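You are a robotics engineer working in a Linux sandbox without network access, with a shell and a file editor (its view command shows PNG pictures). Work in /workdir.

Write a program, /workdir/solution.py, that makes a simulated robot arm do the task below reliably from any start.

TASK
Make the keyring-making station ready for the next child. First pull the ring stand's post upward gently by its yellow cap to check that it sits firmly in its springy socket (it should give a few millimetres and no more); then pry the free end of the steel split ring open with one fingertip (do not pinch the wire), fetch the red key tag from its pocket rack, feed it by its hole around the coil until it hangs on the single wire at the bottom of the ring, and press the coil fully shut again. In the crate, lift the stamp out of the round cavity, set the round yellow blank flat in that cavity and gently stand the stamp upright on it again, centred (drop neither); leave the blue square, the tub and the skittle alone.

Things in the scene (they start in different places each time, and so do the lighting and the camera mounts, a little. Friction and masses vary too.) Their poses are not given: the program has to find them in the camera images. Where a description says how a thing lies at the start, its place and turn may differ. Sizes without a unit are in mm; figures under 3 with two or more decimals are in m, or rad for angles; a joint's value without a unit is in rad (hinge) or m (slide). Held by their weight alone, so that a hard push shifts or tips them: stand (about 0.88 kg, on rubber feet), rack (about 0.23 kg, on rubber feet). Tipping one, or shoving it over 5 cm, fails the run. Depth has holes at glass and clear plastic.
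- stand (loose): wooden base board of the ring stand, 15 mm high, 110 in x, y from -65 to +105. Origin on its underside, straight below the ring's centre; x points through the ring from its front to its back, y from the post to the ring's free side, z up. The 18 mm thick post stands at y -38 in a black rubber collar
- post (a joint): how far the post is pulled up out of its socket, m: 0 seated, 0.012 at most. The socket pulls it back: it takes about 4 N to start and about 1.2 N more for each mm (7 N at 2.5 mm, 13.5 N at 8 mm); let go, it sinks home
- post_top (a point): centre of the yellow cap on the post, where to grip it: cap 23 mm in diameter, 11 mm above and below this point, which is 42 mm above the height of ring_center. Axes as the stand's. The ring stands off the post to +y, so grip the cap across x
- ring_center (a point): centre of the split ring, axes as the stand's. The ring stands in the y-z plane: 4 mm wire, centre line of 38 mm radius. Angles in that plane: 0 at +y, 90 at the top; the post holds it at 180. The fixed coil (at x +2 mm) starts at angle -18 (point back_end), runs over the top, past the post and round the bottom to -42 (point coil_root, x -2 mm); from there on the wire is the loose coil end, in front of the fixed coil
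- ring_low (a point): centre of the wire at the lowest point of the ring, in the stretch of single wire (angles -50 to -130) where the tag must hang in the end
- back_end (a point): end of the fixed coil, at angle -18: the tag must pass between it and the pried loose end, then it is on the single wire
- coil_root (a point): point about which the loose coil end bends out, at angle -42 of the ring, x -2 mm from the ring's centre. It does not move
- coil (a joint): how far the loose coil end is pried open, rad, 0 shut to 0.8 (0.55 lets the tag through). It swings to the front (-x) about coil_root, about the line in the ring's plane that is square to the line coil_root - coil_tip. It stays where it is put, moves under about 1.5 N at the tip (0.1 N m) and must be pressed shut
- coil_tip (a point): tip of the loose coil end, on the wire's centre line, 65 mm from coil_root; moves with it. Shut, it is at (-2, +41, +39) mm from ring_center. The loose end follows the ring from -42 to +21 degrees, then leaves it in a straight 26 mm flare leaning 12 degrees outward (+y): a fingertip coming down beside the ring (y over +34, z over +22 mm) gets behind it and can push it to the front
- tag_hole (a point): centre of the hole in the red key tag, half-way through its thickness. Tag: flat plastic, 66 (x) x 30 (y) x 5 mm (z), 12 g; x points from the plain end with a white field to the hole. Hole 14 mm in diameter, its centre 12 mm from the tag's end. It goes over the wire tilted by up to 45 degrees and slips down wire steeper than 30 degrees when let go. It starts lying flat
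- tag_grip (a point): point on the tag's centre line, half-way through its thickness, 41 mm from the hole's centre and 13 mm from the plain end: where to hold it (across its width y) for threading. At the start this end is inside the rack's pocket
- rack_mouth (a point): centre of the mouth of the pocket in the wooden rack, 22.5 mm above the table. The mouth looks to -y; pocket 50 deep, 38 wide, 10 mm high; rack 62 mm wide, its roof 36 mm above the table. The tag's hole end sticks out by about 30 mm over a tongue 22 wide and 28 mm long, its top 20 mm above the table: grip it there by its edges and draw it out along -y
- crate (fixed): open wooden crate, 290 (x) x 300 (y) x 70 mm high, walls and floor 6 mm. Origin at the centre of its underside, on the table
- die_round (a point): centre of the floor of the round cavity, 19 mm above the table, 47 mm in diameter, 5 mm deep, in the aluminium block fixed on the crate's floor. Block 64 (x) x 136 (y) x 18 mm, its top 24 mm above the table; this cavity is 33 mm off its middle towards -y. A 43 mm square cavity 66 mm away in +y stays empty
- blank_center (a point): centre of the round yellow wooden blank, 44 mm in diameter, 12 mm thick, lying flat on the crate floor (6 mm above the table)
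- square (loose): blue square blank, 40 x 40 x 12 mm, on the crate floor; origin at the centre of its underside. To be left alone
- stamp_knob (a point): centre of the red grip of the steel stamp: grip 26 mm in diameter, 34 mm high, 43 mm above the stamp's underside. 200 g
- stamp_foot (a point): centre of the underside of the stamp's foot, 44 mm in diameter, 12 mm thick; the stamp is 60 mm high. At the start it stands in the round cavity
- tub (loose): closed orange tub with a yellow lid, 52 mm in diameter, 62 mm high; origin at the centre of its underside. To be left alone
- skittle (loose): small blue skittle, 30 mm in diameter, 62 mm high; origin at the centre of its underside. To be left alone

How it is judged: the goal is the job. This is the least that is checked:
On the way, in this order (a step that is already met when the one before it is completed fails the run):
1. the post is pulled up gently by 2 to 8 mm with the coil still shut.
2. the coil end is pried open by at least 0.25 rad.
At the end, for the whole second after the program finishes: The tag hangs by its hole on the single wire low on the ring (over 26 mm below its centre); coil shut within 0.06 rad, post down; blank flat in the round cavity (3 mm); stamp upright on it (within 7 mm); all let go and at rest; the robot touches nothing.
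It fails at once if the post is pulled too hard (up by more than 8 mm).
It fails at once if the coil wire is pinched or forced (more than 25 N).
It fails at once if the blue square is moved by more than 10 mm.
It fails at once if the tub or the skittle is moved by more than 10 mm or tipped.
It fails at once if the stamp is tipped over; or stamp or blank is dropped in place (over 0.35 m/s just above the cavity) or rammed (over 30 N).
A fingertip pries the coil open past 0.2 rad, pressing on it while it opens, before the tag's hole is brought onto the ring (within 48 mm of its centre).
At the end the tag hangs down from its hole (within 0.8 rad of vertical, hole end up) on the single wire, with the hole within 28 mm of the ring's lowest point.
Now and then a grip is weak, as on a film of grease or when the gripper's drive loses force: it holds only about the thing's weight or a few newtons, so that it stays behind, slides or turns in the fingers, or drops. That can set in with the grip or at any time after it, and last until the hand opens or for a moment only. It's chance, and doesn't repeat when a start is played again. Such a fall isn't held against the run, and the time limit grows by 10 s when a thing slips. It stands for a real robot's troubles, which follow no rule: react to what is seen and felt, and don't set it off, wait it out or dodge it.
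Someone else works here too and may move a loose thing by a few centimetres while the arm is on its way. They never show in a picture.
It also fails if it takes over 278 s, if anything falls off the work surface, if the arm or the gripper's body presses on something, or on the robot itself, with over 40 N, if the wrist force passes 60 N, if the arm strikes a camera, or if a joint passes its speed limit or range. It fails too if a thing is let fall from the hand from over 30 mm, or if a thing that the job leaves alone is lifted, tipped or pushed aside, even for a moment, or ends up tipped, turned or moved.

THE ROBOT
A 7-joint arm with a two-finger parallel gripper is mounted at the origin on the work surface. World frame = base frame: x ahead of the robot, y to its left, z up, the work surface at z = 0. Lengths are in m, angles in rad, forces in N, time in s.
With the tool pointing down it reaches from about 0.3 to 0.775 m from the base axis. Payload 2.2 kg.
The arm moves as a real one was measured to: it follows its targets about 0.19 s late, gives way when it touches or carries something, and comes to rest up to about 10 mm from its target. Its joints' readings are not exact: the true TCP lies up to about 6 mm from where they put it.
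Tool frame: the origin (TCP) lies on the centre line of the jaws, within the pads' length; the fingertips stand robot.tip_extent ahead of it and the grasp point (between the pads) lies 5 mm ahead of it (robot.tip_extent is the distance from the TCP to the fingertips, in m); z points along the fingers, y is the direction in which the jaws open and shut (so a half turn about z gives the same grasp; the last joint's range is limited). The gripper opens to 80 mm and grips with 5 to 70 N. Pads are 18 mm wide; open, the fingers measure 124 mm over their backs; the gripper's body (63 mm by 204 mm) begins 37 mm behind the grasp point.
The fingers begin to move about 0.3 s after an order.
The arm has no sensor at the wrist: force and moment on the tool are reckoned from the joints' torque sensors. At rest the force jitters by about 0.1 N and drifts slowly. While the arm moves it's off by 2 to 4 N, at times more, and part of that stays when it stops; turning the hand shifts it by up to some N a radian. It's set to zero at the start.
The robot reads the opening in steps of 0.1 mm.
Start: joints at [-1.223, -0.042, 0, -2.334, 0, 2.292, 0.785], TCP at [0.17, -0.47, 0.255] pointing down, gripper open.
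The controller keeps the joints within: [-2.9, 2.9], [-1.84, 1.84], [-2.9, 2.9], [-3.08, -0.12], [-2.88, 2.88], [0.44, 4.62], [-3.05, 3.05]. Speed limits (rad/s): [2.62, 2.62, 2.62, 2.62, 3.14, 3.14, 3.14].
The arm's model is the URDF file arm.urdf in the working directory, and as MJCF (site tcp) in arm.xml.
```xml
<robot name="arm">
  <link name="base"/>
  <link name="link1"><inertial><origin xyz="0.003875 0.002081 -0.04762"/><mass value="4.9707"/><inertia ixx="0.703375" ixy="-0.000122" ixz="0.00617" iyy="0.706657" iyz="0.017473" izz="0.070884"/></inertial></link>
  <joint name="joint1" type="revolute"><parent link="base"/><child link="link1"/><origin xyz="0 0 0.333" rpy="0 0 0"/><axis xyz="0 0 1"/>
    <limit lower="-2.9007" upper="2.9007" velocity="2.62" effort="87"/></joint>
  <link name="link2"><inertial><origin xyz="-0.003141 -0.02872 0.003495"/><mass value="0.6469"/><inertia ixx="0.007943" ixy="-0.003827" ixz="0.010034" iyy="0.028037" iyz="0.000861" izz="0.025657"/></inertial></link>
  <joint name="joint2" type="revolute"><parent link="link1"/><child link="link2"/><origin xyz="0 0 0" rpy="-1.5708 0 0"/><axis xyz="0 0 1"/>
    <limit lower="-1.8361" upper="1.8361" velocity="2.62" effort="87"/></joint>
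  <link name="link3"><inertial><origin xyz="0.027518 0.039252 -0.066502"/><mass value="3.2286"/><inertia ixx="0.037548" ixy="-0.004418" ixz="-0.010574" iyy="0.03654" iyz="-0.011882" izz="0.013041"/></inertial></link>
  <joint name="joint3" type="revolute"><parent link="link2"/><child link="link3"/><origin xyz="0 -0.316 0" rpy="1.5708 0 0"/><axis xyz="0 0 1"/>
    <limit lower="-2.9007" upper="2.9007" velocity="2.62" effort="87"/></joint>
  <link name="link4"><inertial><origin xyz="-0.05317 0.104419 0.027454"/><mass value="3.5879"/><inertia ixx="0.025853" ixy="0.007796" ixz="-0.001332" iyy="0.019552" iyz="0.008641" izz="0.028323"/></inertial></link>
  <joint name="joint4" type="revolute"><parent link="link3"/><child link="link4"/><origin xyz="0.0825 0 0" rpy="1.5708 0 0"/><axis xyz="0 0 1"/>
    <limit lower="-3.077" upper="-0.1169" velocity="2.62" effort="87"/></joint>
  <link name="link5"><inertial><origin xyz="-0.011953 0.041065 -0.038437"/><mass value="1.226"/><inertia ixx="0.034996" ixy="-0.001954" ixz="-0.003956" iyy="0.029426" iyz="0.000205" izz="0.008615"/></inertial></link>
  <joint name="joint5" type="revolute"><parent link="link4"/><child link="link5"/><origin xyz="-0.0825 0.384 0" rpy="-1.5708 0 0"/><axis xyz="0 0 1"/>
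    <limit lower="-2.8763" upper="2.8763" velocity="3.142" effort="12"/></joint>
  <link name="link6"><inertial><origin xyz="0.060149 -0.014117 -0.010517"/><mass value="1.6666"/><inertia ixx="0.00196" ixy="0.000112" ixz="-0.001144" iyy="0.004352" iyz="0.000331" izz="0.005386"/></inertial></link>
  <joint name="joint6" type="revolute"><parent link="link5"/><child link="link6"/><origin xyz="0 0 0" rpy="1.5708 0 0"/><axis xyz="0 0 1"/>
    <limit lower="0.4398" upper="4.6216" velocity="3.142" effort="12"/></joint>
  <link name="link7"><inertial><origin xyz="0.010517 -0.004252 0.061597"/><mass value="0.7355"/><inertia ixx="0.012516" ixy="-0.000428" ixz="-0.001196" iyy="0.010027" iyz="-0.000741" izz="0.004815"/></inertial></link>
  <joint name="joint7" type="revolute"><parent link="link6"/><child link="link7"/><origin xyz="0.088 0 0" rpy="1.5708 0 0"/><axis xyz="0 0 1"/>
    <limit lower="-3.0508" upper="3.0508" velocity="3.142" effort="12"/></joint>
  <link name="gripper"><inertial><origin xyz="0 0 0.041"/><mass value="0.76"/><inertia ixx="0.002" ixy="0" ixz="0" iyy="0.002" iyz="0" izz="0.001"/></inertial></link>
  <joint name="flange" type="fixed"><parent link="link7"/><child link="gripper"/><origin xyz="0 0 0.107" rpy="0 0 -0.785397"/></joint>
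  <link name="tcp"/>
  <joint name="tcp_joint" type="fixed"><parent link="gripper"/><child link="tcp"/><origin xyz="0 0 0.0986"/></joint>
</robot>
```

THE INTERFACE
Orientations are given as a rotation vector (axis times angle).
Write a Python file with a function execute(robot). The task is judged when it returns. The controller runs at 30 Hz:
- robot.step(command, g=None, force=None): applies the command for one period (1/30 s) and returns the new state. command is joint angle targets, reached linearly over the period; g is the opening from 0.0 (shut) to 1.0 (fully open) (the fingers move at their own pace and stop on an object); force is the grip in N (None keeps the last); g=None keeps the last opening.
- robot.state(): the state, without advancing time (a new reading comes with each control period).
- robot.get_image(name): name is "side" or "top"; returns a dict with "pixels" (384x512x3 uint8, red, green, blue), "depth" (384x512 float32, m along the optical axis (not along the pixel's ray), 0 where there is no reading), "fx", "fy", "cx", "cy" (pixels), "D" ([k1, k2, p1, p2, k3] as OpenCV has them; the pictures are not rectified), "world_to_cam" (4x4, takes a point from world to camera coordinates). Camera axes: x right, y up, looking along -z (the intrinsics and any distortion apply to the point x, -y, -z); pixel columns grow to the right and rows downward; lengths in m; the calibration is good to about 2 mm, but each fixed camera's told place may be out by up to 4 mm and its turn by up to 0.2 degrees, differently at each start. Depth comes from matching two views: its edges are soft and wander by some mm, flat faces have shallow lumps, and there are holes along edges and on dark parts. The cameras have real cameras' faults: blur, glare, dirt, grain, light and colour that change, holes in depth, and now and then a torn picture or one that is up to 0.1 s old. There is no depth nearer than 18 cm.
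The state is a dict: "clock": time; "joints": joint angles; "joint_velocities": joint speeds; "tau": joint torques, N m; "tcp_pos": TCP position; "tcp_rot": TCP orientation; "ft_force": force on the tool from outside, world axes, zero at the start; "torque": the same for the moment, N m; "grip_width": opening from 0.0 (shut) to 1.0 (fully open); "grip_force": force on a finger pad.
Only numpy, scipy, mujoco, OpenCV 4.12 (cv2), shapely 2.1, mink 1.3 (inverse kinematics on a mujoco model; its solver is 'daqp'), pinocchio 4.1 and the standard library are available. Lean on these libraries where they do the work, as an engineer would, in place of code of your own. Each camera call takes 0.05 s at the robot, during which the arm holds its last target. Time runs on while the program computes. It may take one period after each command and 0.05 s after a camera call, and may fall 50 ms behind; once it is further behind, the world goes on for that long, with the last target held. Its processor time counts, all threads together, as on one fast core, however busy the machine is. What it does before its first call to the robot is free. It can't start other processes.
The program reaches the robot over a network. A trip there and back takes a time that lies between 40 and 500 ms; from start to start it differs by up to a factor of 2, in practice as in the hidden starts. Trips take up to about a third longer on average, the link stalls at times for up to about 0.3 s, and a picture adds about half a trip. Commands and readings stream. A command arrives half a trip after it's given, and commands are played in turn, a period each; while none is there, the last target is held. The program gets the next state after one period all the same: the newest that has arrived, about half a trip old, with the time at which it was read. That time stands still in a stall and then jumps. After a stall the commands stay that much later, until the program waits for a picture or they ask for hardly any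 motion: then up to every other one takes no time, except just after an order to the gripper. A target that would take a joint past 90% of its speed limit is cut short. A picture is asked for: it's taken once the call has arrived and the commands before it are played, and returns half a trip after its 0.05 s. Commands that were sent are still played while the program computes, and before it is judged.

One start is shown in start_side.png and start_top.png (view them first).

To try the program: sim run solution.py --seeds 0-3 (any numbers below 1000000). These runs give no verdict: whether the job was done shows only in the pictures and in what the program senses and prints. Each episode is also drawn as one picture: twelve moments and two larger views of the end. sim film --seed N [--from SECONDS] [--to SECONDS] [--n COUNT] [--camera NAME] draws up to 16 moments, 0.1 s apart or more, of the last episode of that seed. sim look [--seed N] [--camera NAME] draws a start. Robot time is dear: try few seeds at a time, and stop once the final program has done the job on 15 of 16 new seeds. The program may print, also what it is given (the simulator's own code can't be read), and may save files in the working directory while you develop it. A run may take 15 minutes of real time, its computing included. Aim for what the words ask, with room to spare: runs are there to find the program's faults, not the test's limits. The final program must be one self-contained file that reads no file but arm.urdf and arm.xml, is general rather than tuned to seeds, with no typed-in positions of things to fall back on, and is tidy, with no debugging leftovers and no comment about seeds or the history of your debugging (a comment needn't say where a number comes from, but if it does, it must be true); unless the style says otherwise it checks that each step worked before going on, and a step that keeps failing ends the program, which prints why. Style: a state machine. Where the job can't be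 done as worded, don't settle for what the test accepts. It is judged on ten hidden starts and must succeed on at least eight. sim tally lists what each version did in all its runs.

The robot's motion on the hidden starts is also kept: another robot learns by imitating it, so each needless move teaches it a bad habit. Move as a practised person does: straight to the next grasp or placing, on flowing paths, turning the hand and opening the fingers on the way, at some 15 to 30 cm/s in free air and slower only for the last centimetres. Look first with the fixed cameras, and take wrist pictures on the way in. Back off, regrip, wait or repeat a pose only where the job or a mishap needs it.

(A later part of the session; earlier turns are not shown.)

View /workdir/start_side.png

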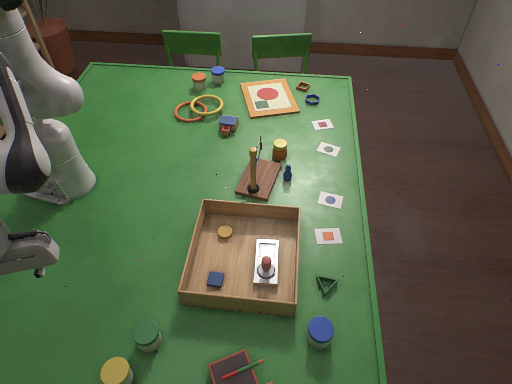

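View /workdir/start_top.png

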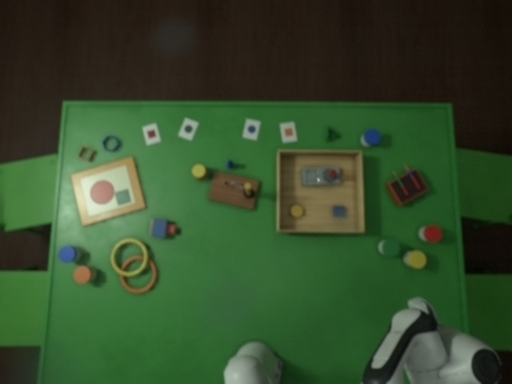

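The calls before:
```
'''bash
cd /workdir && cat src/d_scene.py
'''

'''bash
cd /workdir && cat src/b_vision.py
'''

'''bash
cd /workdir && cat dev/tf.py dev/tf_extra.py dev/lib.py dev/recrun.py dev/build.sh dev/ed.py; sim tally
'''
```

```text

# ---------------------------------------------------------------- what is where

class Setback(Exception):
    """A step did not work.  `then` is the state that can put it right, if not the step itself."""

    def __init__(self, reason, then=None):
        super().__init__(reason)
        self.then = then


def found(what, result, least):
    pose, score = result
    if score < least:
        raise Setback(f'cannot find the {what}')
    return pose


def nudged(pose, values):
    """The pose shifted by values[:2] and, if there is a third value, turned about the vertical."""
    return Pose(pose.p + (*values[:2], 0), turn(Z, values[2] if len(values) > 2 else 0) @ pose.R)


def flat_distance(a, b):
    return norm((a - b)[:2])


class Scene:
    """Poses of the things, in the frame of the top camera's calibration."""

    def __init__(self, robot, arm):
        self.robot, self.arm = robot, arm
        self.first = {}  # by camera: the last survey's picture
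        self.shifts = {}  # by area: where the side camera sees the world, against the top camera
        self.map = self.first_map = self.survey_pixels = None
        self.stand = self.rack = self.tag = self.crate = self.die = self.stamp = self.blank = self.square = None
        self.coil = 0.0
        self.hole_out = HOLE_OUT

    def look(self, area, *cameras):
        views = [View(name, self.robot.get_image(name), self.first.get(name)) for name in cameras]
        self.arm.state = self.robot.state()
        for view in views:
            if view.name == 'side' and area in self.shifts:
                view.shift = self.shifts[area]
        return views

    @contextmanager
    def survey(self, area):
        """Maps the table, with the arm out of the way.  Gives both pictures, and then keeps them."""
        top, = self.look(area, 'top')
        started = self.arm.state['clock']
        side, = self.look(area, 'side')
        self.map = Map(top, self.arm.skeleton())
        if self.crate is None:
            trip = (self.arm.state['clock'] - started - 0.05) / 1.5
            self.arm.lag = round(min(trip, 0.5) / DT) + 3
            self.first_map, self.crate = self.map, found('crate', search_crate(self.map), 0.2)
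        yield side, top
        self.first = {'side': side, 'top': top}
        self.survey_pixels = side.rgb.copy()
        side.shift = self.shifts['ring']
        side.erase(placed(self.stand, loose_end_shape(self.coil)))

    def inside_crate(self, margin):
        return (CRATE_HALF - np.abs(self.map.local(self.crate))).min(2) > margin

    def near(self, point, distance):
        return np.linalg.norm(self.map.xy - point[:2], axis=2) < distance

    def register(self, area, side, top, shape, guess):
        """Fits a shape's pose together with the area's shift between the two cameras."""
        across = side.to_camera.R[:2]
        side.shift = np.zeros(3)

        def scene(v, view):
            return placed(nudged(guess, v[:3]).moved((view is side) * v[3:] @ across), shape)
        values, match = fit([side, top], scene, np.zeros(5), (0.01, 0.01, 0.1, 0.01, 0.01))
        if min(match) < 0.1 or norm(values[3:]) > 0.02:
            raise Setback(f'the two cameras disagree about the {area}')
        side.shift = self.shifts[area] = values[3:] @ across
        return nudged(guess, values[:3])

    @staticmethod
    def refine(views, shape, pose, spread, front=(), **options):
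        """Fits the shape's place on its level; returns it and the best match.  `front` is drawn over the shape."""
        values, match = fit(views, lambda v, _: placed(nudged(pose, v), shape) + list(front), np.zeros(len(spread)),
                            spread, focus=[colour for colour, _ in shape], **options)
        return nudged(pose, values), max(match)

    def find_stand(self, side, top):
        guess = found('ring stand', search_stand(self.map), 0.4)
        self.stand = self.register('ring', side, top, stand_shape(self.coil), guess)

    def find_rack(self, side, top):
        guess = found('rack', search_rack(self.map, ~self.inside_crate(0)), 0.35)
        post = placed(self.stand, POST)
        values, _ = fit([side, top], lambda v, view: rack_shape(nudged(guess, v), view.eye) + post, np.zeros(3),
                        (0.01, 0.01, 0.15), focus=('rack side', 'rack front', 'roof'), blurs=(1.5, 1.5, 0.7, 0.7, 0, 0))
        self.rack = nudged(guess, values)

    def level_near_ring(self, point):
        """Height of what lies under a point: the stand's board or the table."""
        x, y, _ = self.stand.inv()(point) / MM
        return BOARD_TOP * rectangle((-55, 55), (-65, 105))(x, y)

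    def find_loose_tag(self, side, top):
        """Pose of a tag that has left its pocket and lies somewhere, or None."""
        middle, score = search_tag(self.map, self.first_map, self.near(self.stand.p, 0.3) & ~self.inside_crate(0))
        print('loose tag', middle.p, middle.yaw, score)
        if score < 0.3:
            return None
        levels = [self.level_near_ring(middle.p)] + ([TONGUE_TOP] if flat_distance(middle.p, self.rack.p) < 0.05 else [])
        post = hiding(placed(self.stand, POST))
        results = []
        for level in levels:
            for end in (0, np.pi):
                guess = middle @ planar(0, 0, end, level + TAG_THICKNESS / 2)

                def pose(v):
                    return nudged(guess, v[:3]).moved(v[3] * Z) @ Pose((21 * MM, 0, 0))
                values, match = fit([side, top], lambda v, view: tag_shape(pose(v), view.eye) + post, np.zeros(4),
                                    (0.008, 0.008, 0.2, 0.003), blurs=(2.2, 2.2, 1.2, 1.2, 0.5, 0, 0), backdrop=True)
                results.append((np.mean(match), pose(values)))
                print('   ', match, pose(values).p, pose(values).yaw)
        match, tag = max(results, key=lambda result: result[0])
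        return tag if match > 0.35 else None

    def find_die(self, side, top):
        """Finds the block by way of the stamp that stands in its cavity at the start."""
        guess = found('die block', search_die(self.map, self.crate, self.inside_crate(0.025)), 0.4)
        self.die = self.register('crate', side, top, DIE + placed(Pose(CAVITY_FLOOR * Z), STAMP), guess)
        self.stamp = self.die.moved(CAVITY_FLOOR * Z)
        self.crate, _ = self.refine([side, top], CRATE, self.crate, (0.01, 0.01, 0.1))

    def over_block(self, points, margin):
        x, y = np.moveaxis((points[..., :2] - self.die.p[:2]) @ self.die.R[:2, :2] / MM, -1, 0)
        return rectangle((-32 - margin, 32 + margin), (-35 - margin, 101 + margin))(x, y)

    def find_stamp(self, side, top, blank_laid):
        guess = found('stamp upright', search_stamp(self.map, self.inside_crate(0.02)), 0.3)
        for _ in range(2):
            off_cavity = flat_distance(guess.p, self.die.p)
            level = BLOCK_TOP if self.over_block(guess.p, 0) else CRATE_FLOOR
            if off_cavity < (20 * MM if blank_laid else 4 * MM):
                level = CAVITY_FLOOR + BLANK_THICKNESS * blank_laid
            guess, match = self.refine([side, top], STAMP, planar(*guess.p[:2], z=level), (0.008, 0.008))
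        print('stamp', guess.p, match)
        self.stamp = found('stamp upright', (guess, match), 0.25)

    def find_blank(self, side, top):
        """Finds the blank, and the blue square that the hand must keep clear of."""
        free = self.inside_crate(0.025) & ~self.near(self.stamp.p, 0.038)
        floor = free & ~self.over_block(self.map.xy, 16)
        self.square = found('blue square', search_square(self.map, floor), 0.2)
        guess, yellowness = search_blank_on_block(self.map, free & self.over_block(self.map.xy, -12))
        if yellowness > 0.25:
            guess = guess.moved((BLOCK_TOP - 2 * MM) * Z)
        else:
            guess = found('blank', search_blank(self.map, floor), 0.2).moved(CRATE_FLOOR * Z)
        self.blank, _ = self.refine([side, top], BLANK, guess, (0.008, 0.008))

    def hand(self, offset=0.0):
        return placed(self.arm.tool().moved(offset), hand_shape(self.arm.width()))

    def sight_hand(self, side):
        """Measures where the cameras see the upright hand against where the joints put it."""
        values, (match,) = fit([side], lambda v, _: self.hand(np.r_[v, 0]), (0, 0), (0.01, 0.01),
                               focus=('body', 'pad', 'finger'), backdrop=True)
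        print('hand', (self.arm.offset + np.r_[values, 0]) / MM, match)
        if match < 0.3 or norm(self.arm.offset[:2] + values) > 0.02:
            raise Setback('cannot make out the hand')
        self.arm.offset = self.arm.offset + np.r_[values, 0]

    def has_moved(self, side, shape):
        """Whether what the survey's picture shows of this shape now lies elsewhere."""
        reach = 20
        window = side.window(np.vstack([points for _, points in shape]), reach + 3)
        arm = placed(self.arm.tool(), [(None, box((-30, 30), (-110, 110), (-250, -30)))]) + hiding(self.hand())
        mask = paint(side, window, shape + arm, {colour: 1.0 for colour, _ in shape} | {None: 0.0}, 1)
        inner = (slice(reach, -reach),) * 2
        mask = cv2.dilate((mask[inner] > 0.5).astype(np.float32), np.ones((3, 3)))
        then, now = (image[window] - cv2.GaussianBlur(image[window], (0, 0), 3) for image in (self.survey_pixels, side.rgb))
        scores = np.nan_to_num(cv2.matchTemplate(now, then[inner], cv2.TM_CCORR_NORMED, mask=mask))
        here = scores[reach - 1:reach + 2, reach - 1:reach + 2].max()
        return mask.sum() > 60 and scores.max() > max(here + 0.05, 0.4)

    def sight_coil(self, side, guesses, behind=(), front=()):
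        """Measures how far the coil stands open."""
        post = hiding(placed(self.stand, POST))

        def scene(v, _):
            return list(behind) + placed(self.stand, loose_end_shape(v[0])) + post + list(front)
        results = [fit([side], scene, (guess,), (0.15,), ('loose end',), (0.7, 0.7, 0, 0, 0), backdrop=True)
                   for guess in guesses]
        print('coil', results)
        return max(results, key=lambda result: result[1])[0][0]

    def sight_held_tag(self, views, grip):
        """Measures how far the hand is from where the joints put it, and how it holds the tag."""
        tool, hand = self.arm.tool(), self.hand()
        wire = placed(self.stand, loose_end_shape(self.coil))
        near, far = (hand[:2], hand[2:4]) if tool.R[1, 1] > 0 else (hand[2:4], hand[:2])

        def held(v):
            return Pose(grip.p[2] * Z, turn(Y, v[3])) @ Pose(-grip.p[2] * Z) @ grip @ Pose(v[4] * X)

        def scene(v, view):
            behind, front = ([], far + near) if view.name == 'top' else (far, near)
            shift = Pose(v[:3])
            return (wire + placed(shift, behind) + tag_shape(shift @ tool @ held(v), view.eye)
                    + placed(shift, front + hand[4:]))
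        values, match = fit(views, scene, np.zeros(5), (0.006, 0.006, 0.006, 0.1, 0.006), ('tag', 'tag side', 'pad'),
                            (2.2, 2.2, 1.2, 1.2, 0.5, 0, 0, 0), backdrop=True)
        return values[:3], held(values), min(match)

    def tag_missing_from_ring(self, side):
        """Whether the place below the ring can be seen and the tag does not hang there."""
        hanging = self.stand @ Pose(-(RING_RADIUS + 5 * MM) * Z, turn(Z, np.pi / 2) @ turn(Y, -np.pi / 2))
        contrast = side.contrast(tag_shape(hanging, side.eye) + placed(self.stand, POST), ('tag', 'field'), RED, 0.25)
        print('hangs', contrast)
        return contrast < 0.12

    def is_at(self, views, shape, pose, part, tint):
        """Whether a thing is where it is thought to be; `part` of it has the `tint` that tells it apart."""
        hand = self.hand()
        seen, _ = self.refine(views, shape, pose, (0.008, 0.008), hand)
        contrasts = [view.contrast(placed(seen, shape) + hand, (part,), tint, 0.75) for view in views]
        print(part, (seen.p - pose.p) / MM, np.round(contrasts, 2))
        return norm(seen.p - pose.p) < 4 * MM and (np.isnan(contrasts).all() or np.nanmax(contrasts) > 0.06)

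    def stamp_is_at(self, views, pose):
        return self.is_at(views, STAMP, pose, 'knob side', RED)

    def free_spot(self, point):
        """The nearest place within easy reach where the table is clear all round."""
        m = self.first_map
        taken = (np.maximum(m.height, self.map.height) > 0.01) | ~m.seen
        room = cv2.distanceTransform((~taken).astype(np.uint8), cv2.DIST_L2, 5) * m.CELL
        reach = np.linalg.norm(m.xy, axis=2)
        spots = m.xy[(room > 0.06) & (reach > 0.38) & (reach < 0.65)][::3]
        obstacles = self.obstacles()
        for spot in sorted(spots, key=lambda spot: flat_distance(spot, point[:2])):
            if clearance([tool_pose((*spot, TIP), yaw) for yaw in (np.pi / 2, np.pi / 3)], obstacles, 46 * MM).min() > 0.015:
                return spot
        raise Setback('there is no free place on the table')

    def obstacles(self):
        """Points on everything that stands up from the table."""
        up = self.map.height > 0.03
        up[::2] = up[:, ::2] = False
        heights = cv2.dilate(self.map.height, np.ones((3, 3)))
        clutter = np.column_stack([self.map.xy[up], np.minimum(heights[up], CRATE_RIM)])
        stand = np.vstack([FIXED_COIL, coil_swing(self.coil)(LOOSE_END), cylinder(23, range(-100, 54, 17), (0, -38), 6)])
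        return np.vstack([clutter, self.stand(stand), self.stamp(cylinder(26, (60,), n=6))])


def clearance(poses, points, opening, load=None):
    """Distance from the hand, in each of the poses, to the nearest of the points.

    The hand is a set of boxes (in mm) that are mirrored in the tool's x and y; `load` is one more.
    """
    half = opening / MM / 2
    boxes = [((0, half, -2), (9, half + 15, 13.6)), ((0, half + 3, -33), (10.5, half + 24, -2)),
             ((0, 0, -65), (17, 97, -32.4)), ((0, 0, -65), (18.5, 101.5, -36)), ((0, 0, -108), (21, 104, -65)),
             ((0, 0, -108), (26, 55, -60)), ((0, 0, -150), (33, 90, -100)), ((0, 0, -300), (46, 46, -100))]
    boxes += [load] if load else []
    local = np.array([pose.inv()(points) for pose in poses], np.float32) / MM
    local[..., :2] = np.abs(local[..., :2])
    nearest = np.inf
    for low, high in np.array(boxes, np.float32):
        gaps = np.maximum(np.where((low > 0) | (Z > 0), low - local, -np.inf), local - high)
        distance = np.linalg.norm(np.maximum(gaps, 0), axis=2) + np.minimum(gaps.max(2), 0)
        nearest = np.minimum(nearest, distance.min(1))
    return nearest * MM
```

```text

# ---------------------------------------------------------------- pictures and shape fitting

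RED, YELLOW = 0, 1


def tints(rgb):
    """Redness, yellowness and blueness of colours, whatever their brightness."""
    red, green, blue = np.moveaxis(rgb, -1, 0)
    level = (red + green + blue) / 3 + 10
    return (red - green) / level, (np.minimum(red, green) - blue) / level, (blue - np.maximum(red, green)) / level


class View:
    """One picture with its camera.  `shift` moves the world to where this camera sees it."""
    BLUR = {'side': 0.5, 'top': 2.2}
    rays = {}

    def __init__(self, name, shot, first=None):
        self.name = name
        self.rgb = shot['pixels'].astype(np.float32)
        self.depth = shot['depth']
        self.K = np.array([[shot['fx'], 0, shot['cx']], [0, shot['fy'], shot['cy']], [0, 0, 1]])
        self.D = np.asarray(shot['D'], float)
        flipped = np.diag([1., -1, -1]) @ shot['world_to_cam'][:3]
        self.to_camera = Pose(flipped[:, 3], flipped[:, :3])
        self.eye = self.to_camera.inv().p
        self.shift = np.zeros(3)
        self.first = first

    def project(self, points):
        c = self.to_camera(np.atleast_2d(points) + self.shift)
        xy = c[:, :2] / c[:, 2:]
        r2 = (xy ** 2).sum(1, keepdims=True)
        return xy * (1 + r2 * (self.D[0] + r2 * (self.D[1] + r2 * self.D[4]))) * self.K[0, 0] + self.K[:2, 2]

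    def directions(self):
        """The ray of every pixel, in world axes, one unit of depth long."""
        camera = self.to_camera.R.tobytes()
        if camera not in View.rays:
            v, u = np.indices(self.depth.shape, float)
            xy = cv2.undistortPoints(np.dstack([u, v]).reshape(-1, 1, 2), self.K, self.D).reshape(*u.shape, 2)
            View.rays[camera] = (np.dstack([xy, np.ones_like(u)]) @ self.to_camera.R).astype(np.float32)
        return View.rays[camera]

    def on_plane(self, uv, z):
        u, v = np.clip(np.round(uv).astype(int), 0, np.array(self.depth.shape[::-1]) - 1)
        ray, eye = self.directions()[v, u], self.eye - self.shift
        return eye + ray * (z - eye[2]) / ray[2]

    def cloud(self):
        """World point of every pixel (NaN in holes), with depth scaled to put the table at z = 0."""
        rays, eye = self.directions(), (self.eye - self.shift).astype(np.float32)
        points = eye + rays * np.where(self.depth > 0, self.depth, np.nan)[..., None]
        red, green = self.rgb[..., 0], self.rgb[..., 1]
        table = (np.abs(points[..., 2]) < 0.015) & (green > red) & (np.abs(points[..., 1]) < 0.45)
        scale = eye[2] / (eye[2] - np.median(points[table, 2]))
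        return eye + (points - eye) * scale

    def backdrop(self):
        """The first picture of the scene, in this picture's light."""
        ratio = (self.rgb[::8, ::8] + 5) / (self.first.rgb[::8, ::8] + 5)
        return self.first.rgb * np.median(ratio.reshape(-1, 3), 0)

    def erase(self, shape):
        """Paints a thin shape over with its surroundings."""
        window = self.window(np.vstack([points for _, points in shape]), 8)
        mask = paint(self, window, shape, {colour: 1.0 for colour, _ in shape}, 1) > 0.1
        mask = cv2.dilate(mask.astype(np.uint8), np.ones((1, 3)))
        self.rgb[window] = cv2.inpaint(self.rgb[window].astype(np.uint8), mask, 2, cv2.INPAINT_TELEA)

    def contrast(self, shape, names, tint, share):
        """By how much a `share` of the shape's named parts outdoes their surroundings in a tint; NaN if hidden."""
        window = self.window(np.vstack([points for colour, points in shape if colour in names]), 7)
        cover = paint(self, window, shape, {colour: float(colour in names) for colour, _ in shape}, 1)[..., 0]
        distance = cv2.distanceTransform((cover < 0.2).astype(np.uint8), cv2.DIST_L2, 3)
        values = tints(self.rgb[window])[tint]
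        inside, around = values[cover > 0.7], values[(distance > 3) & (distance < 7)]
        return np.quantile(inside, 1 - share) - np.quantile(around, 0.7) if len(inside) > 12 else np.nan

    def window(self, points, margin):
        uv = self.project(points)
        size = np.array(self.depth.shape[::-1])
        low = np.clip(np.floor(uv.min(0) - margin).astype(int), 0, size - 2)
        high = np.clip(np.ceil(uv.max(0) + margin).astype(int), low + 2, size)
        return slice(low[1], high[1]), slice(low[0], high[0])


def paint(view, window, shape, colours, channels):
    """Draws the shape's parts as the view's window would show them, with smooth edges."""
    canvas = np.zeros((*view.depth[window].shape, channels), np.float32)
    corner = (window[1].start, window[0].start)
    pixels = (view.project(np.vstack([points for _, points in shape])) - corner).astype(np.float32)
    start = 0
    for colour, points in shape:
        hull = cv2.convexHull(pixels[start:start + len(points)])[:, 0]
        start += len(points)
        u0, v0 = np.maximum(hull.min(0).astype(int) - 1, 0)
        u1, v1 = np.minimum(hull.max(0).astype(int) + 3, canvas.shape[1::-1])
        if u1 <= u0 or v1 <= v0 or len(hull) < 3:
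            continue
        edge = np.roll(hull, -1, 0) - hull
        edge /= np.hypot(*edge.T)[:, None] + 1e-9
        across = edge[:, 1:] * (np.arange(u0, u1, dtype=np.float32) - hull[:, :1])
        down = edge[:, :1] * (np.arange(v0, v1, dtype=np.float32) - hull[:, 1:])
        cover = np.clip(0.5 - (across[:, None, :] - down[:, :, None]).max(0), 0, 1)[..., None]
        part = canvas[v0:v1, u0:u1]
        part += cover * (colours[colour] - part)
    return canvas


class Comparison:
    """Compares a drawn shape with the picture around it.

    Only fine detail is compared, which ignores glare and uneven light.  The parts' colours are
    estimated afresh each time, and pixels that the shape can't explain lose their weight.
    With `backdrop`, the shape is drawn over the first picture of the scene, and parts whose
    colour is None stand for things in that picture which hide the shape.
    """

    def __init__(self, view, focus, extra_blur, backdrop):
        self.view, self.extra_blur = view, extra_blur
        self.coarse = 2.0 + view.BLUR[view.name] + 2 * extra_blur
        reach = 2 + int(round(1.5 * np.hypot(view.BLUR[view.name], extra_blur)))
        self.window = view.window(np.vstack([points for _, points in focus]), reach + 2 * self.coarse)
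        image = view.rgb[self.window]
        inside = paint(view, self.window, focus, {colour: 1.0 for colour, _ in focus}, 1)
        disc = cv2.getStructuringElement(cv2.MORPH_ELLIPSE, (2 * reach + 1,) * 2)
        self.near = cv2.dilate((inside > 0.2).astype(np.uint8), disc) > 0
        self.backdrop = view.backdrop()[self.window] if backdrop else np.zeros_like(image)
        self.detail = self.band_pass(image)
        self.weight = np.ones(len(self.detail), np.float32)
        self.match = 0.0

    def band_pass(self, image):
        if self.extra_blur > 0:
            image = cv2.GaussianBlur(image, (0, 0), self.extra_blur)
        return (image - cv2.GaussianBlur(image, (0, 0), self.coarse)).reshape(*self.near.shape, -1)[self.near]

    def draw(self, shape, colours):
        """Detail of the shape in these colours, and of the backdrop that it leaves free."""
        channels = len(next(iter(colours.values()))) + 1
        palette = {name: np.append(colour, 1).astype('f') for name, colour in colours.items()}
        image = paint(self.view, self.window, shape, palette | {None: 0.0}, channels)
        image = cv2.GaussianBlur(image, (0, 0), self.view.BLUR[self.view.name])
        return self.band_pass(image[..., :-1]), self.band_pass((1 - image[..., -1:]) * self.backdrop)

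    def linearise(self, shapes, steps):
        """Weighted residual at shapes[0] and its derivatives, from the nudged shapes that follow."""
        names = list(dict.fromkeys(colour for colour, _ in shapes[0] if colour))
        masks, behind = self.draw(shapes[0], dict(zip(names, np.eye(len(names)))))
        for _ in range(3):
            weighted = masks * self.weight[:, None]
            solver = np.linalg.solve(weighted.T @ masks + 0.02 * np.eye(len(names)), weighted.T)
            colours = solver @ (self.detail - behind)
            drawn = masks @ colours + behind
            residual = self.detail - drawn
            scatter = (residual.T * self.weight) @ residual / (self.weight.sum() + 1) + np.eye(3)
            whiten = np.linalg.inv(np.linalg.cholesky(scatter)).T
            self.weight = 1 / (1 + ((residual @ whiten) ** 2).sum(1) / 6)
        unexplained = self.detail - self.band_pass(self.backdrop)
        self.match = 1 - np.abs(residual @ whiten).sum() / (np.abs(unexplained @ whiten).sum() + 1)
        self.colours = dict(zip(names, colours))
        root = np.sqrt(self.weight)[:, None] / (1 + 1.5 * np.hypot(self.view.BLUR[self.view.name], self.extra_blur))
        slopes = []
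        for shape, step in zip(shapes[1:], steps):
            slope = (sum(self.draw(shape, self.colours)) - drawn) / step
            slopes.append(((slope - masks @ (solver @ slope)) @ whiten * root).ravel())
        return (residual @ whiten * root).ravel(), np.array(slopes).T


def fit(views, scene, guess, spread, focus=None, blurs=(1.5, 1.5, 0.7, 0, 0, 0), backdrop=False, extra=None):
    """Finds the values for which `scene(values, view)` looks most like the views.

    `spread` is how far each value may be from its guess, `focus` names the colours whose
    surroundings count, and `extra(values)` adds residuals.  Returns values and each view's match.
    """
    guess, spread = np.array(guess, float), np.array(spread, float)
    values, steps = guess.copy(), spread / 20
    comparisons, last_blur = [], None
    for blur in blurs:
        if blur != last_blur:
            comparisons = [Comparison(view, [part for part in scene(values, view)
                                             if part[0] and (focus is None or part[0] in focus)], blur, backdrop)
                           for view in views]
            last_blur = blur
        trials = [values] + list(values + np.diag(steps))
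        terms = [c.linearise([scene(trial, c.view) for trial in trials], steps) for c in comparisons]
        terms.append(((guess - values) / spread, np.diag(1 / spread)))
        if extra is not None:
            errors = np.array([extra(trial) for trial in trials])
            terms.append((-errors[0], (errors[1:] - errors[0]).T / steps))
        residual, slopes = (np.concatenate(column) for column in zip(*terms))
        change = np.linalg.lstsq(slopes * spread, residual, rcond=None)[0] * spread
        values += np.clip(1.2 * change, -spread, spread)
    return values, [c.match for c in comparisons]


# ---------------------------------------------------------------- coarse search in the top view

class Map:
    """The top picture as a bird's-eye grid of heights and colours over the arm's reach."""
    CELL = 4 * MM
    LOW, HIGH = np.array([0.2, -0.6]), np.array([0.85, 0.6])

    def __init__(self, view, arm_points):
        points, rgb = view.cloud().reshape(-1, 3), view.rgb.reshape(-1, 3)
        keep = np.all((points[:, :2] > self.LOW) & (points[:, :2] < self.HIGH), 1) & (points[:, 2] > -0.02)
        points, rgb = points[keep], rgb[keep]
        high = np.flatnonzero(points[:, 2] > 0.045)
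        on_arm = high[np.linalg.norm(points[high, None] - arm_points, axis=2).min(1) < 0.125]
        points, rgb = np.delete(points, on_arm, 0), np.delete(rgb, on_arm, 0)
        size = np.ceil((self.HIGH - self.LOW) / self.CELL).astype(int) + 1
        cell = np.ravel_multi_index(np.round((points[:, :2] - self.LOW) / self.CELL).astype(int).T, size)
        values = np.column_stack([np.ones(len(cell)), points[:, 2], rgb])
        sums = np.dstack([np.bincount(cell, column, size.prod()).reshape(size) for column in values.T])
        sums = cv2.GaussianBlur(sums, (3, 3), 0.6)
        means = sums[..., 1:] / np.maximum(sums[..., :1], 1e-6)
        self.height, (self.redness, self.yellowness, self.blueness) = means[..., 0], tints(means[..., 1:])
        self.paleness = means[..., 1:].min(2) / np.median(rgb[::9])
        self.xy = np.moveaxis(np.indices(size), 0, 2) * self.CELL + self.LOW
        self.points, self.seen = points, sums[..., 0] > 0.2

    def between(self, low, high):
        return (self.height > low * MM) & (self.height < high * MM)

    def local(self, pose):
        return (self.xy - pose.p[:2]) @ pose.R[:2, :2]

    def search(self, layers, radius, yaws, allowed=None):
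        """Best pose and score of a pattern.  A layer is (map, inside(x, y), around(x, y)), x and y in mm:
        it scores the map's mean inside less its mean around."""
        n = int(radius * MM / self.CELL)
        grid = np.moveaxis(np.indices((2 * n + 1,) * 2) - n, 0, 2) * self.CELL / MM
        rows, columns = np.nonzero(np.ones_like(self.height) if allowed is None else allowed)
        if len(rows) == 0:
            return Pose(), 0.0
        crop = tuple(slice(max(i.min() - n, 0), i.max() + n + 1) for i in (rows, columns))
        best = (-np.inf, None)
        for yaw in yaws:
            x, y = np.moveaxis(grid @ turn(Z, yaw)[:2, :2], 2, 0)
            score = 0
            for image, inside, around in layers:
                a = inside(x, y)
                b = around(x, y) & ~a
                kernel = a / max(a.sum(), 1) - b / max(b.sum(), 1)
                score = score + cv2.filter2D(image[crop].astype(np.float32), -1, kernel, borderType=cv2.BORDER_CONSTANT)
            if allowed is not None:
                score = np.where(allowed[crop], score, -np.inf)
            cell = np.unravel_index(score.argmax(), score.shape)
            if score[cell] > best[0]:
                best = (score[cell], planar(*self.xy[crop][cell], yaw))
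        return best[1], best[0] / len(layers)


def rectangle(xs, ys):
    return lambda x, y: (x >= xs[0]) & (x <= xs[1]) & (y >= ys[0]) & (y <= ys[1])


def circle(radius, cx=0, cy=0):
    return lambda x, y: np.hypot(x - cx, y - cy) <= radius


def degrees_range(low, high, step):
    return np.radians(np.arange(low, high, step))


def search_crate(m):
    def rim(x, y):
        return rectangle((-148, 148), (-153, 153))(x, y) & ~rectangle((-136, 136), (-141, 141))(x, y)
    return m.search([(m.between(35, 90), rim, rectangle((-165, 165), (-170, 170)))], 230, degrees_range(-45, 45, 3))


def search_stand(m):
    tall = m.points[(m.points[:, 2] > 0.15) & (m.points[:, 2] < 0.2), :2]
    if len(tall) < 3:
        return Pose(), 0.0
    tall = tall[::1 + len(tall) // 400]
    crowd = np.linalg.norm(tall[:, None] - tall, axis=2) < 0.02
    cap = tall[crowd[crowd.sum(1).argmax()]].mean(0)
    wood = m.between(7, 200) & (m.redness > 0)
    post, score = m.search([(wood, rectangle((-55, 55), (-27, 143)), rectangle((-70, 70), (-42, 158)))], 175,
                           degrees_range(-180, 180, 4), np.linalg.norm(m.xy - cap, axis=2) < 0.007)
    return post @ Pose(mm(0, 38, 0) + RING_HEIGHT * Z), score


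def search_rack(m, outside_crate):
    roof = m.between(24, 48) & (m.blueness > 0.05) & outside_crate
    middle, _ = m.search([(roof, circle(28), circle(50)), (m.height < 0.048, circle(28), circle(0))], 50, [0])
    near = np.linalg.norm(m.xy - middle.p[:2], axis=2) < 0.045
    return m.search([(roof, rectangle((-31, 31), (0, 56)), rectangle((-43, 43), (-12, 68))),
                     (m.between(12, 34), rectangle((-13, 13), (-29, -4)), rectangle((-36, 36), (-40, -4)))],
                    80, degrees_range(-180, 180, 5), near)


def search_die(m, crate, in_crate):
    metal = m.between(14, 90) & (m.yellowness < 0.1)
    return m.search([(metal, rectangle((-32, 32), (-35, 101)), rectangle((-44, 44), (-47, 113)))], 125,
                    crate.yaw + degrees_range(-21, 22, 3), in_crate)


def search_stamp(m, allowed):
    return m.search([(m.between(45, 100), circle(12), circle(34)), (np.clip(m.redness * 2, 0, 1), circle(12), circle(24))],
                    36, [0], allowed)


def search_blank(m, allowed):
    return m.search([(np.clip(m.height / 0.012, 0, 3), circle(18), circle(36)), (m.yellowness * 3, circle(18), circle(36))],
                    36, [0], allowed)


def search_square(m, allowed):
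    return m.search([(m.blueness > 0.05, circle(18), circle(36))], 36, [0], allowed)



def search_blank_on_block(m, on_block):
    return m.search([(m.yellowness, circle(15), circle(0))], 20, [0], on_block)


def search_tag(m, before, allowed):
    """Looks for something red or white that was not there `before`."""
    red, white = (now - cv2.dilate(then, np.ones((2, 2))) for now, then in
                  ((m.redness, before.redness), (m.paleness, before.paleness)))
    fresh = np.clip(np.maximum(red / 0.25, white / 0.6), 0, 1) * (m.seen & before.seen & m.between(-20, 50))
    return m.search([(fresh, rectangle((-33, 33), (-15, 15)), rectangle((-45, 45), (-27, 27)))], 56,
                    degrees_range(0, 180, 10), allowed)
```

```text
"""Runs the job on the private stand-in, with vision replaced by truth plus errors."""
import os; os.environ['OMP_NUM_THREADS']='1'; os.environ['OPENBLAS_NUM_THREADS']='1'
import sys,time,pickle,io,contextlib; sys.path.insert(0,'/workdir/dev')
os.system('/workdir/dev/build.sh')
import sol; from sol import *
from fake import Fake
np.set_printoptions(precision=2,suppress=True,linewidth=170)
LAY=[dict(stand=(.5737,.143,-.245),rack=(.5047,.3168,.035),crate=(.527,-.2015,-.066),die=(.5918,-.2353,-.089),blank=(.4498,-.270),square=(.469,-.135),tub=(.655,.31)),
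dict(stand=(.6288,.086,-.21),rack=(.508,.3077,-.3),crate=(.582,-.217,.03),die=(.6486,-.236,-.05),blank=(.517,-.286),square=(.513,-.145),tub=(.70,.25)),
dict(stand=(.581,.163,-.21),rack=(.4715,.2885,-.3),crate=(.535,-.183,-.024),die=(.6036,-.189,0),blank=(.4725,-.1115),square=(.47,-.24),tub=(.64,.32)),
dict(stand=(.594,.14,.175),rack=(.474,.286,-.09),crate=(.5027,-.166,-.01),die=(.5568,-.2046,-.07),blank=(.4425,-.2357),square=(.445,-.09),tub=(.61,.30)),
dict(stand=(.5328,.116,.012),rack=(.4975,.2933,-.277),crate=(.597,-.244,.09),die=(.6558,-.262,.04),blank=(.533,-.183),square=(.527,-.305),tub=(.575,.265)),
dict(stand=(.6105,.1257,-.123),rack=(.4204,.282,-.22),crate=(.494,-.151,.069),die=(.552,-.177,-.04),blank=(.4275,-.0755),square=(.435,-.22),tub=(.65,.275))]
def body(r,n): b=r.d.body(n); return Pose(b.xpos,b.xmat.reshape(3,3).copy())
class V:
    eye=np.array([.67,-.79,.93])
class Truth(Scene):
    def err(s,sig,z=0): return s.robot.rng.normal(0,s.noise*sig,3)*[1,1,z]*MM
    def look(s,area,*c):
        for n in c: s.robot.get_image(n)
        s.arm.state=s.robot.state(); return [V]*len(c)
    def flat(s,n,z=None,e=.7):
        b=body(s.robot,n); return planar(*b.p[:2],b.yaw,b.p[2] if z is None else z).moved(s.err(e))
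    @contextmanager
    def survey(s,area):
        v=s.look(None,'a','b'); s.arm.lag=round(s.robot.trip*30)+3; s.crate=s.crate or s.flat('crate'); yield v
    def find_stand(s,*a): s.stand=s.flat('stand',RING_HEIGHT)
    def find_rack(s,*a): s.rack=s.flat('rack',0)
    def find_die(s,*a): s.die=s.flat('die'); s.stamp=s.die.moved(CAVITY_FLOOR*Z)
    def find_stamp(s,*a):
        if body(s.robot,'stamp').R[2,2]<.9: raise Setback('tipped')
        s.stamp=Pose(s.flat('stamp').p)
    def find_blank(s,*a): s.blank=Pose(s.flat('blank').p); s.square=s.flat('square',0); s.blank.p[2]=BLOCK_TOP-.002 if s.over_block(s.blank.p,-12) else CRATE_FLOOR
    def find_loose_tag(s,*a):
        t=body(s.robot,'tag'); print('tag at',t.p,t.R[2]); 
        if t.p[2]>.05: return None
        return planar(*t.p[:2],t.yaw,t(-.021*X)[2]).moved(s.err(1,1))
    def tag_missing_from_ring(s,v): t=body(s.robot,'ring').inv()(body(s.robot,'tag').p); return norm(t-[0,0,-.043])>.02
    def is_at(s,v,shape,pose,part,t): return norm(body(s.robot,'blank' if part=='blank' else 'stamp').p[:2]-pose.p[:2])<.004
    def refine(s,v,shape,pose,*a,**k): return s.flat('stand',RING_HEIGHT,.5),1
    def free_spot(s,p): return np.array([.40,.12])
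    def obstacles(s):
        stand = np.vstack([FIXED_COIL, coil_swing(s.coil)(LOOSE_END), cylinder(23, range(-100, 54, 17), (0, -38), 6)])
        return np.vstack([s.stand(stand),s.stamp(cylinder(26,(60,),n=6)),body(s.robot,'tub')(np.vstack([cylinder(52,(62,)),cylinder(25,(62,))])),s.crate(box(range(-145,146,10),(-150,150),(70,))),s.crate(box((-145,145),range(-150,151,10),(70,))),s.rack(box((-31,0,31),(0,25,56),(36,)))])
    def sight_hand(s,side): s.arm.offset=s.err(.8,.5)
    def has_moved(s,side,shape): 
        n,p=('stand',s.stand) if shape[0][0].startswith('board') else ('rack',s.rack); return norm(body(s.robot,n).p[:2]-p.p[:2])>.007
    def sight_coil(s,*a,**k): return s.robot.d.joint('coil').qpos[0]+s.err(15)[0]
    def sight_held_tag(s,v,g):
        d=s.robot.d; true=Pose(d.site_xpos[0],d.site_xmat[0].reshape(3,3)); G=true.inv()@body(s.robot,'tag'); G=Pose(G.p*(1,0,1),turn(Y,np.arcsin(-G.R[2,0])*-1*np.sign(-G.R[0,0])*-1*-1)@tool_pose((0,0,0),np.pi).R) if 0 else G
        if G.R[2,2]>0: G=G@Pose(R=turn(X,np.pi))
        return true.p-s.arm.tool().p+s.err(1,1),G,float(norm(G.p-g.p)<.015)
exec(open('/workdir/dev/tf_extra.py').read())
def one(a):
    seed,noise=a; rng=np.random.default_rng(seed); P=dict(LAY[seed%6],mass=.88*rng.uniform(.85,1.15),mu_wire=rng.uniform(.2,.5),out=rng.uniform(.026,.034))
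    r=Fake(P,seed,rng.uniform(.17,.34)); sol.Scene=Truth; Truth.noise=noise; sol.HEIGHT_ERROR=0
    job=Job(r,mujoco.MjModel.from_xml_path('/workdir/arm.xml')); st=dict(post=0,coil=0,tilt=0,q7=0,qv=0,q4=0,q3=0,q5=0,q6=0); L=[]
    def hook(r):
        d=r.d; tl=np.degrees(np.arccos(min(1,d.body('stand').xmat[8])))
        for k,v in dict(post=d.joint('post').qpos[0]*1e3,coil=d.joint('coil').qpos[0],tilt=tl,q7=abs(d.qpos[6]),q3=abs(d.qpos[2]),q5=abs(d.qpos[4]),q6=d.qpos[5],q4=-d.qpos[3],qv=np.abs(d.qvel[:7]).max()).items(): st[k]=round(max(st[k],float(v)),2)
        L.append((d.time,tl,d.joint('coil').qpos[0],body(r,'ring').inv()(body(r,'tag').p)*1e3,r.F.copy(),{k:round(v,1) for k,v in r.pk.items() if 'world' not in k and 'crate' not in k and 'die' not in k and v>.3},d.qpos[:7].copy(),d.site_xpos[0].copy()))
        mishap(r,job,seed)
    r.hook=hook; o=io.StringIO()
    with contextlib.redirect_stdout(o):
        try: job.run()
        except Exception:
            import traceback; print(traceback.format_exc())
    for i in range(30): r.period()
    ring=body(r,'ring'); t=ring.inv()@body(r,'tag'); die=body(r,'die'); b=body(r,'blank'); sp=body(r,'stamp')
    ok=dict(tag=t.p[2]<-.026 and norm(t.p-[0,0,-.038])<.028 and t.R[2,0]>.7,coil=r.d.joint('coil').qpos[0]<.06,post=2<st['post']<8,blank=abs(b.p[2]-.019)<.001 and b.R[2,2]>.999,stamp=norm(sp.p-b.p-.012*Z)<.007)
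    pk={k:round(v,1) for k,v in r.peak.items() if ('gripper' in k or 'tag' in k and('coil' in k or 'ring' in k) or k in('coil-fL','coil-fR','fL-ring','fR-ring','blank-die','blank-stamp') or 'f' in k and ('rack' in k or 'square' in k or 'tub' in k or 'stand' in k))}
    pickle.dump(L,open(f'/tmp/f{seed}.pkl','wb'))
    return f"== {seed} {getattr(r,'plan','')} {'OK' if all(ok.values()) else 'FAIL '+str([k for k in ok if not ok[k]])} t={r.d.time:.0f} {st} tag {t.p*1e3} coil {r.d.joint('coil').qpos[0]:.3f} rack {norm(body(r,'rack').p[:2]-P['rack'][:2])*1e3:.0f} sq {norm(body(r,'square').p[:2]-P['square'][:2])*1e3:.0f} moved {(body(r,'stand').p[:2]-P['stand'][:2])*1e3}\n   { {k:float(v) for k,v in pk.items()} }\n"+(o.getvalue() if VERB or not all(ok.values()) else '')
if __name__=='__main__':
    from multiprocessing import Pool
    VERB=len(sys.argv)>4
    for x in Pool(4).imap(one,[(s,float(sys.argv[3])) for s in range(int(sys.argv[1]),int(sys.argv[2]))]): print(x,end='')
def mishap(r,job,seed):
    """Seeds of 100 and more get one weak grip."""
    if seed<100: return
    m,d=r.m,r.d; rng=np.random.default_rng(seed)
    if not hasattr(r,'plan'):
        k=int(os.environ.get('GRIP',rng.integers(0,6))); r.plan=(k,round(rng.choice([rng.uniform(0,.5),rng.uniform(0,(3,1.5,4,4,5,4)[k]),rng.uniform(0,(3,1.5,12,4,5,4)[k])]),1).item(),rng.choice([99,99,.25]).item(),round(rng.uniform(.6,1.3),1)); r.n=-1; r.was=False; r.done=False; r.f0=m.geom_friction.copy(); r.p0=m.geom_priority.copy()
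    k,delay,dur,cap=r.plan; g=r.hist[-1]['grip_force']>4.5
    if g and not r.was and r.weak==1 and d.time>getattr(r,'t0',-9)+1.2 and r.g*80<d.qpos[7:9].sum()*1e3-5: r.n+=1; r.t0=d.time
    r.was=g; ids=[m.geom(n).id for n in('padL','padR','finL','finR')]
    if r.n==k and not r.done and r.weak==1 and d.time>r.t0+delay and g:
        w=(3,.12,.12,2,.12,2)[k]; r.weak=min(.3,w*cap*5/r.gf); m.geom_friction[ids,0]=w*cap/2/(r.weak*r.gf); m.geom_friction[ids,1]=.0003; m.geom_priority[ids]=1; r.t1=d.time; print('WEAK at',round(d.time,1))
    if r.weak!=1 and (d.time>r.t1+dur or r.g*80>d.qpos[7:9].sum()*1e3+1): r.weak=1; r.done=True; m.geom_friction[:]=r.f0; m.geom_priority[:]=r.p0
import sys,time,pickle,glob; sys.path.insert(0,'dev')
exec(open('dev/sol.py').read())
np.set_printoptions(precision=2,suppress=True,linewidth=170)
def overlay(view,shape,c,r=50,f=5):
    u,v=view.project(c)[0].round().astype(int)
    im=cv2.resize(cv2.getRectSubPix(view.rgb,(2*r,2*r),(u-.5,v-.5))[...,::-1].clip(0,255).astype(np.uint8),None,fx=f,fy=f,interpolation=cv2.INTER_CUBIC)
    for n,p in shape:
        h=cv2.convexHull(((view.project(p)-[u-r,v-r]+.5)*f-.5).astype(np.float32))
        cv2.polylines(im,[(h*16).astype(np.int32)],True,(255,0,255),1,cv2.LINE_AA,4)
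    return im
def sheet(T,n=None,fn='dev/all.png'):
    n=n or max(1,1900//T[0].shape[1]); T=list(T)+[T[0]*0]*(-len(T)%n)
    cv2.imwrite(fn,np.vstack([np.hstack(T[i:i+n]) for i in range(0,len(T),n)]))
def load(fn): return pickle.load(open(fn,'rb'))
def view_of(D,i,area='ring'):
    im=D['ims'][i]; first=[View(j['name'],j) for j in D['ims'][:2] if j['name']==im['name']][0]
    v=View(im['name'],im,first); sh=D['ims'][max(i,2)]['know']['shifts']
    if v.name=='side': v.shift=sh[area]
    return v
def know(D,i,n): return Pose(*D['ims'][i]['know'][n])
def tool_of(D,i):
    im=D['ims'][i]; s=im['state']; return Pose(s['tcp_pos']+im['know']['offset'],turn(s['tcp_rot'],1))
class Stub:
    def __init__(s,ims): s.ims={('side' if im['world_to_cam'][2,2]<.9 else 'top'):im for im in ims[:2]}; s.t=0
    def get_image(s,n): s.t+=.39; return s.ims[n]
    def state(s): return dict(clock=s.t,joints=[-1.223,-0.042,0,-2.334,0,2.292,0.785],tcp_pos=np.array([.17,-.47,.255]),tcp_rot=np.array([3.14,0,0.]))
MODEL=mujoco.MjModel.from_xml_path('/workdir/arm.xml')
def scene_of(ims,areas=None):
    j=Job(Stub(ims),MODEL); j.survey(); return j.scene
def replay(D,i):
    """Scene and arm as they were at picture i."""
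    j=Job(Stub(D['ims']),MODEL); j.survey(); im=D['ims'][i]; k=im['know']; s=j.scene
    for n,v in k.items():
        if isinstance(v,tuple) and n!='grip': setattr(s,n,Pose(*v))
    s.coil=k['coil']; j.arm.state=im['state']; j.arm.offset=k['offset']; j.arm.reference.update(im['state']['joints']); j.arm.target=j.arm.reported()
    if 'grip' in k: j.tag_grip=Pose(*k['grip'])
    return j
def seen(j,D,i,area):
    im=D['ims'][i]; v=View(im['name'],im,j.scene.first[im['name']])
    if v.name=='side': v.shift=j.scene.shifts[area]
    return v
def starts():
    out=[load(f'data/cap{k}.pkl')[:2] for k in range(6)]; keys={int(abs(i[0]['world_to_cam'][0,3])*1e6) for i in out}|{int(abs(i[1]['world_to_cam'][0,3])*1e6) for i in out}
    for f in sorted(glob.glob('data/run_*.pkl'),key=os.path.getmtime):
        ims=load(f)['ims'][:2]; k=int(abs(ims[0]['world_to_cam'][0,3])*1e6)
        if k not in keys: keys.add(k); out.append(ims)
    return out
def execute(robot):
    import functools, traceback
    np.set_printoptions(precision=3,suppress=True)
    r=Rec(robot); job=Job(r,mujoco.MjModel.from_xml_path('/workdir/arm.xml')); r.arm=job.arm
    def wrap(n):
        f=getattr(job,n)
        @functools.wraps(f)
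        def g(*a,**k): r.mark(n); return f(*a,**k)
        setattr(job,n,g)
    for n,f in vars(Job).items():
        if hasattr(f,'__code__') and f.__code__.co_argcount==1 and n not in('run','nearer_way_round','crate_obstacles','plan_blank','parking_place'): wrap(n)
    gi=r.get_image
    def get(n):
        im=gi(n); sc=job.scene
        im['know']={k:(v.p.copy(),v.R.copy()) for k,v in list(vars(sc).items())+[('grip',job.tag_grip)] if isinstance(v,Pose)}|dict(coil=sc.coil,offset=job.arm.offset.copy(),shifts=dict(sc.shifts))
        return im
    r.get_image=get
    try: job.run()
    except Exception: print(traceback.format_exc())
    finally:
        try: get('side'); get('top')
        finally: r.save('run')
#!/bin/bash
cd /workdir; cat src/a_head.py src/b_vision.py src/c_arm.py src/d_scene.py src/e_job.py > dev/sol.py; cat dev/sol.py dev/rec.py dev/recrun.py > dev/run.py
def sub(fn,a,b):
    fn='/workdir/src/'+fn; s=open(fn).read(); assert s.count(a)>=1,(fn,a); open(fn,'w').write(s.replace(a,b))
def between(fn,a,b,new):
    fn='/workdir/src/'+fn; s=open(fn).read(); i=s.index(a); j=s.index(b,i) if b else len(s); open(fn,'w').write(s[:i]+new+s[j:])
A,B,C,S,J='a_head.py','b_vision.py','c_arm.py','d_scene.py','e_job.py'
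version 1, dev/cap.py: 6 runs, on seeds 0-5; peak wrist force 0 N, highest fall 0 mm, largest shift of a thing to be left alone 0 mm
version 2, dev/ident.py: 2 runs, on seeds 0,3; peak wrist force 2 N, highest fall 0 mm, largest shift of a thing to be left alone 0 mm
version 3, dev/cal.py: 1 runs, on seeds 0; peak wrist force 14 N, highest fall 0 mm, largest shift of a thing to be left alone 0 mm
version 4, dev/cal.py: 1 runs, on seeds 1; peak wrist force 2 N, highest fall 0 mm, largest shift of a thing to be left alone 0 mm
version 5, dev/cal.py: 3 runs, on seeds 1-3; peak wrist force 4 N, highest fall 0 mm, largest shift of a thing to be left alone 0 mm
version 6, dev/run.py: 1 runs, on seeds 0; peak wrist force 0 N, highest fall 0 mm, largest shift of a thing to be left alone 0 mm
version 7, dev/run.py: 1 runs, on seeds 0; peak wrist force 34 N, highest fall 34 mm, largest shift of a thing to be left alone 80 mm
version 8, dev/run_probe.py: 3 runs, on seeds 0-2; peak wrist force 9 N, highest fall 17 mm, largest shift of a thing to be left alone 0 mm
The program as it stands hasn't run.
```

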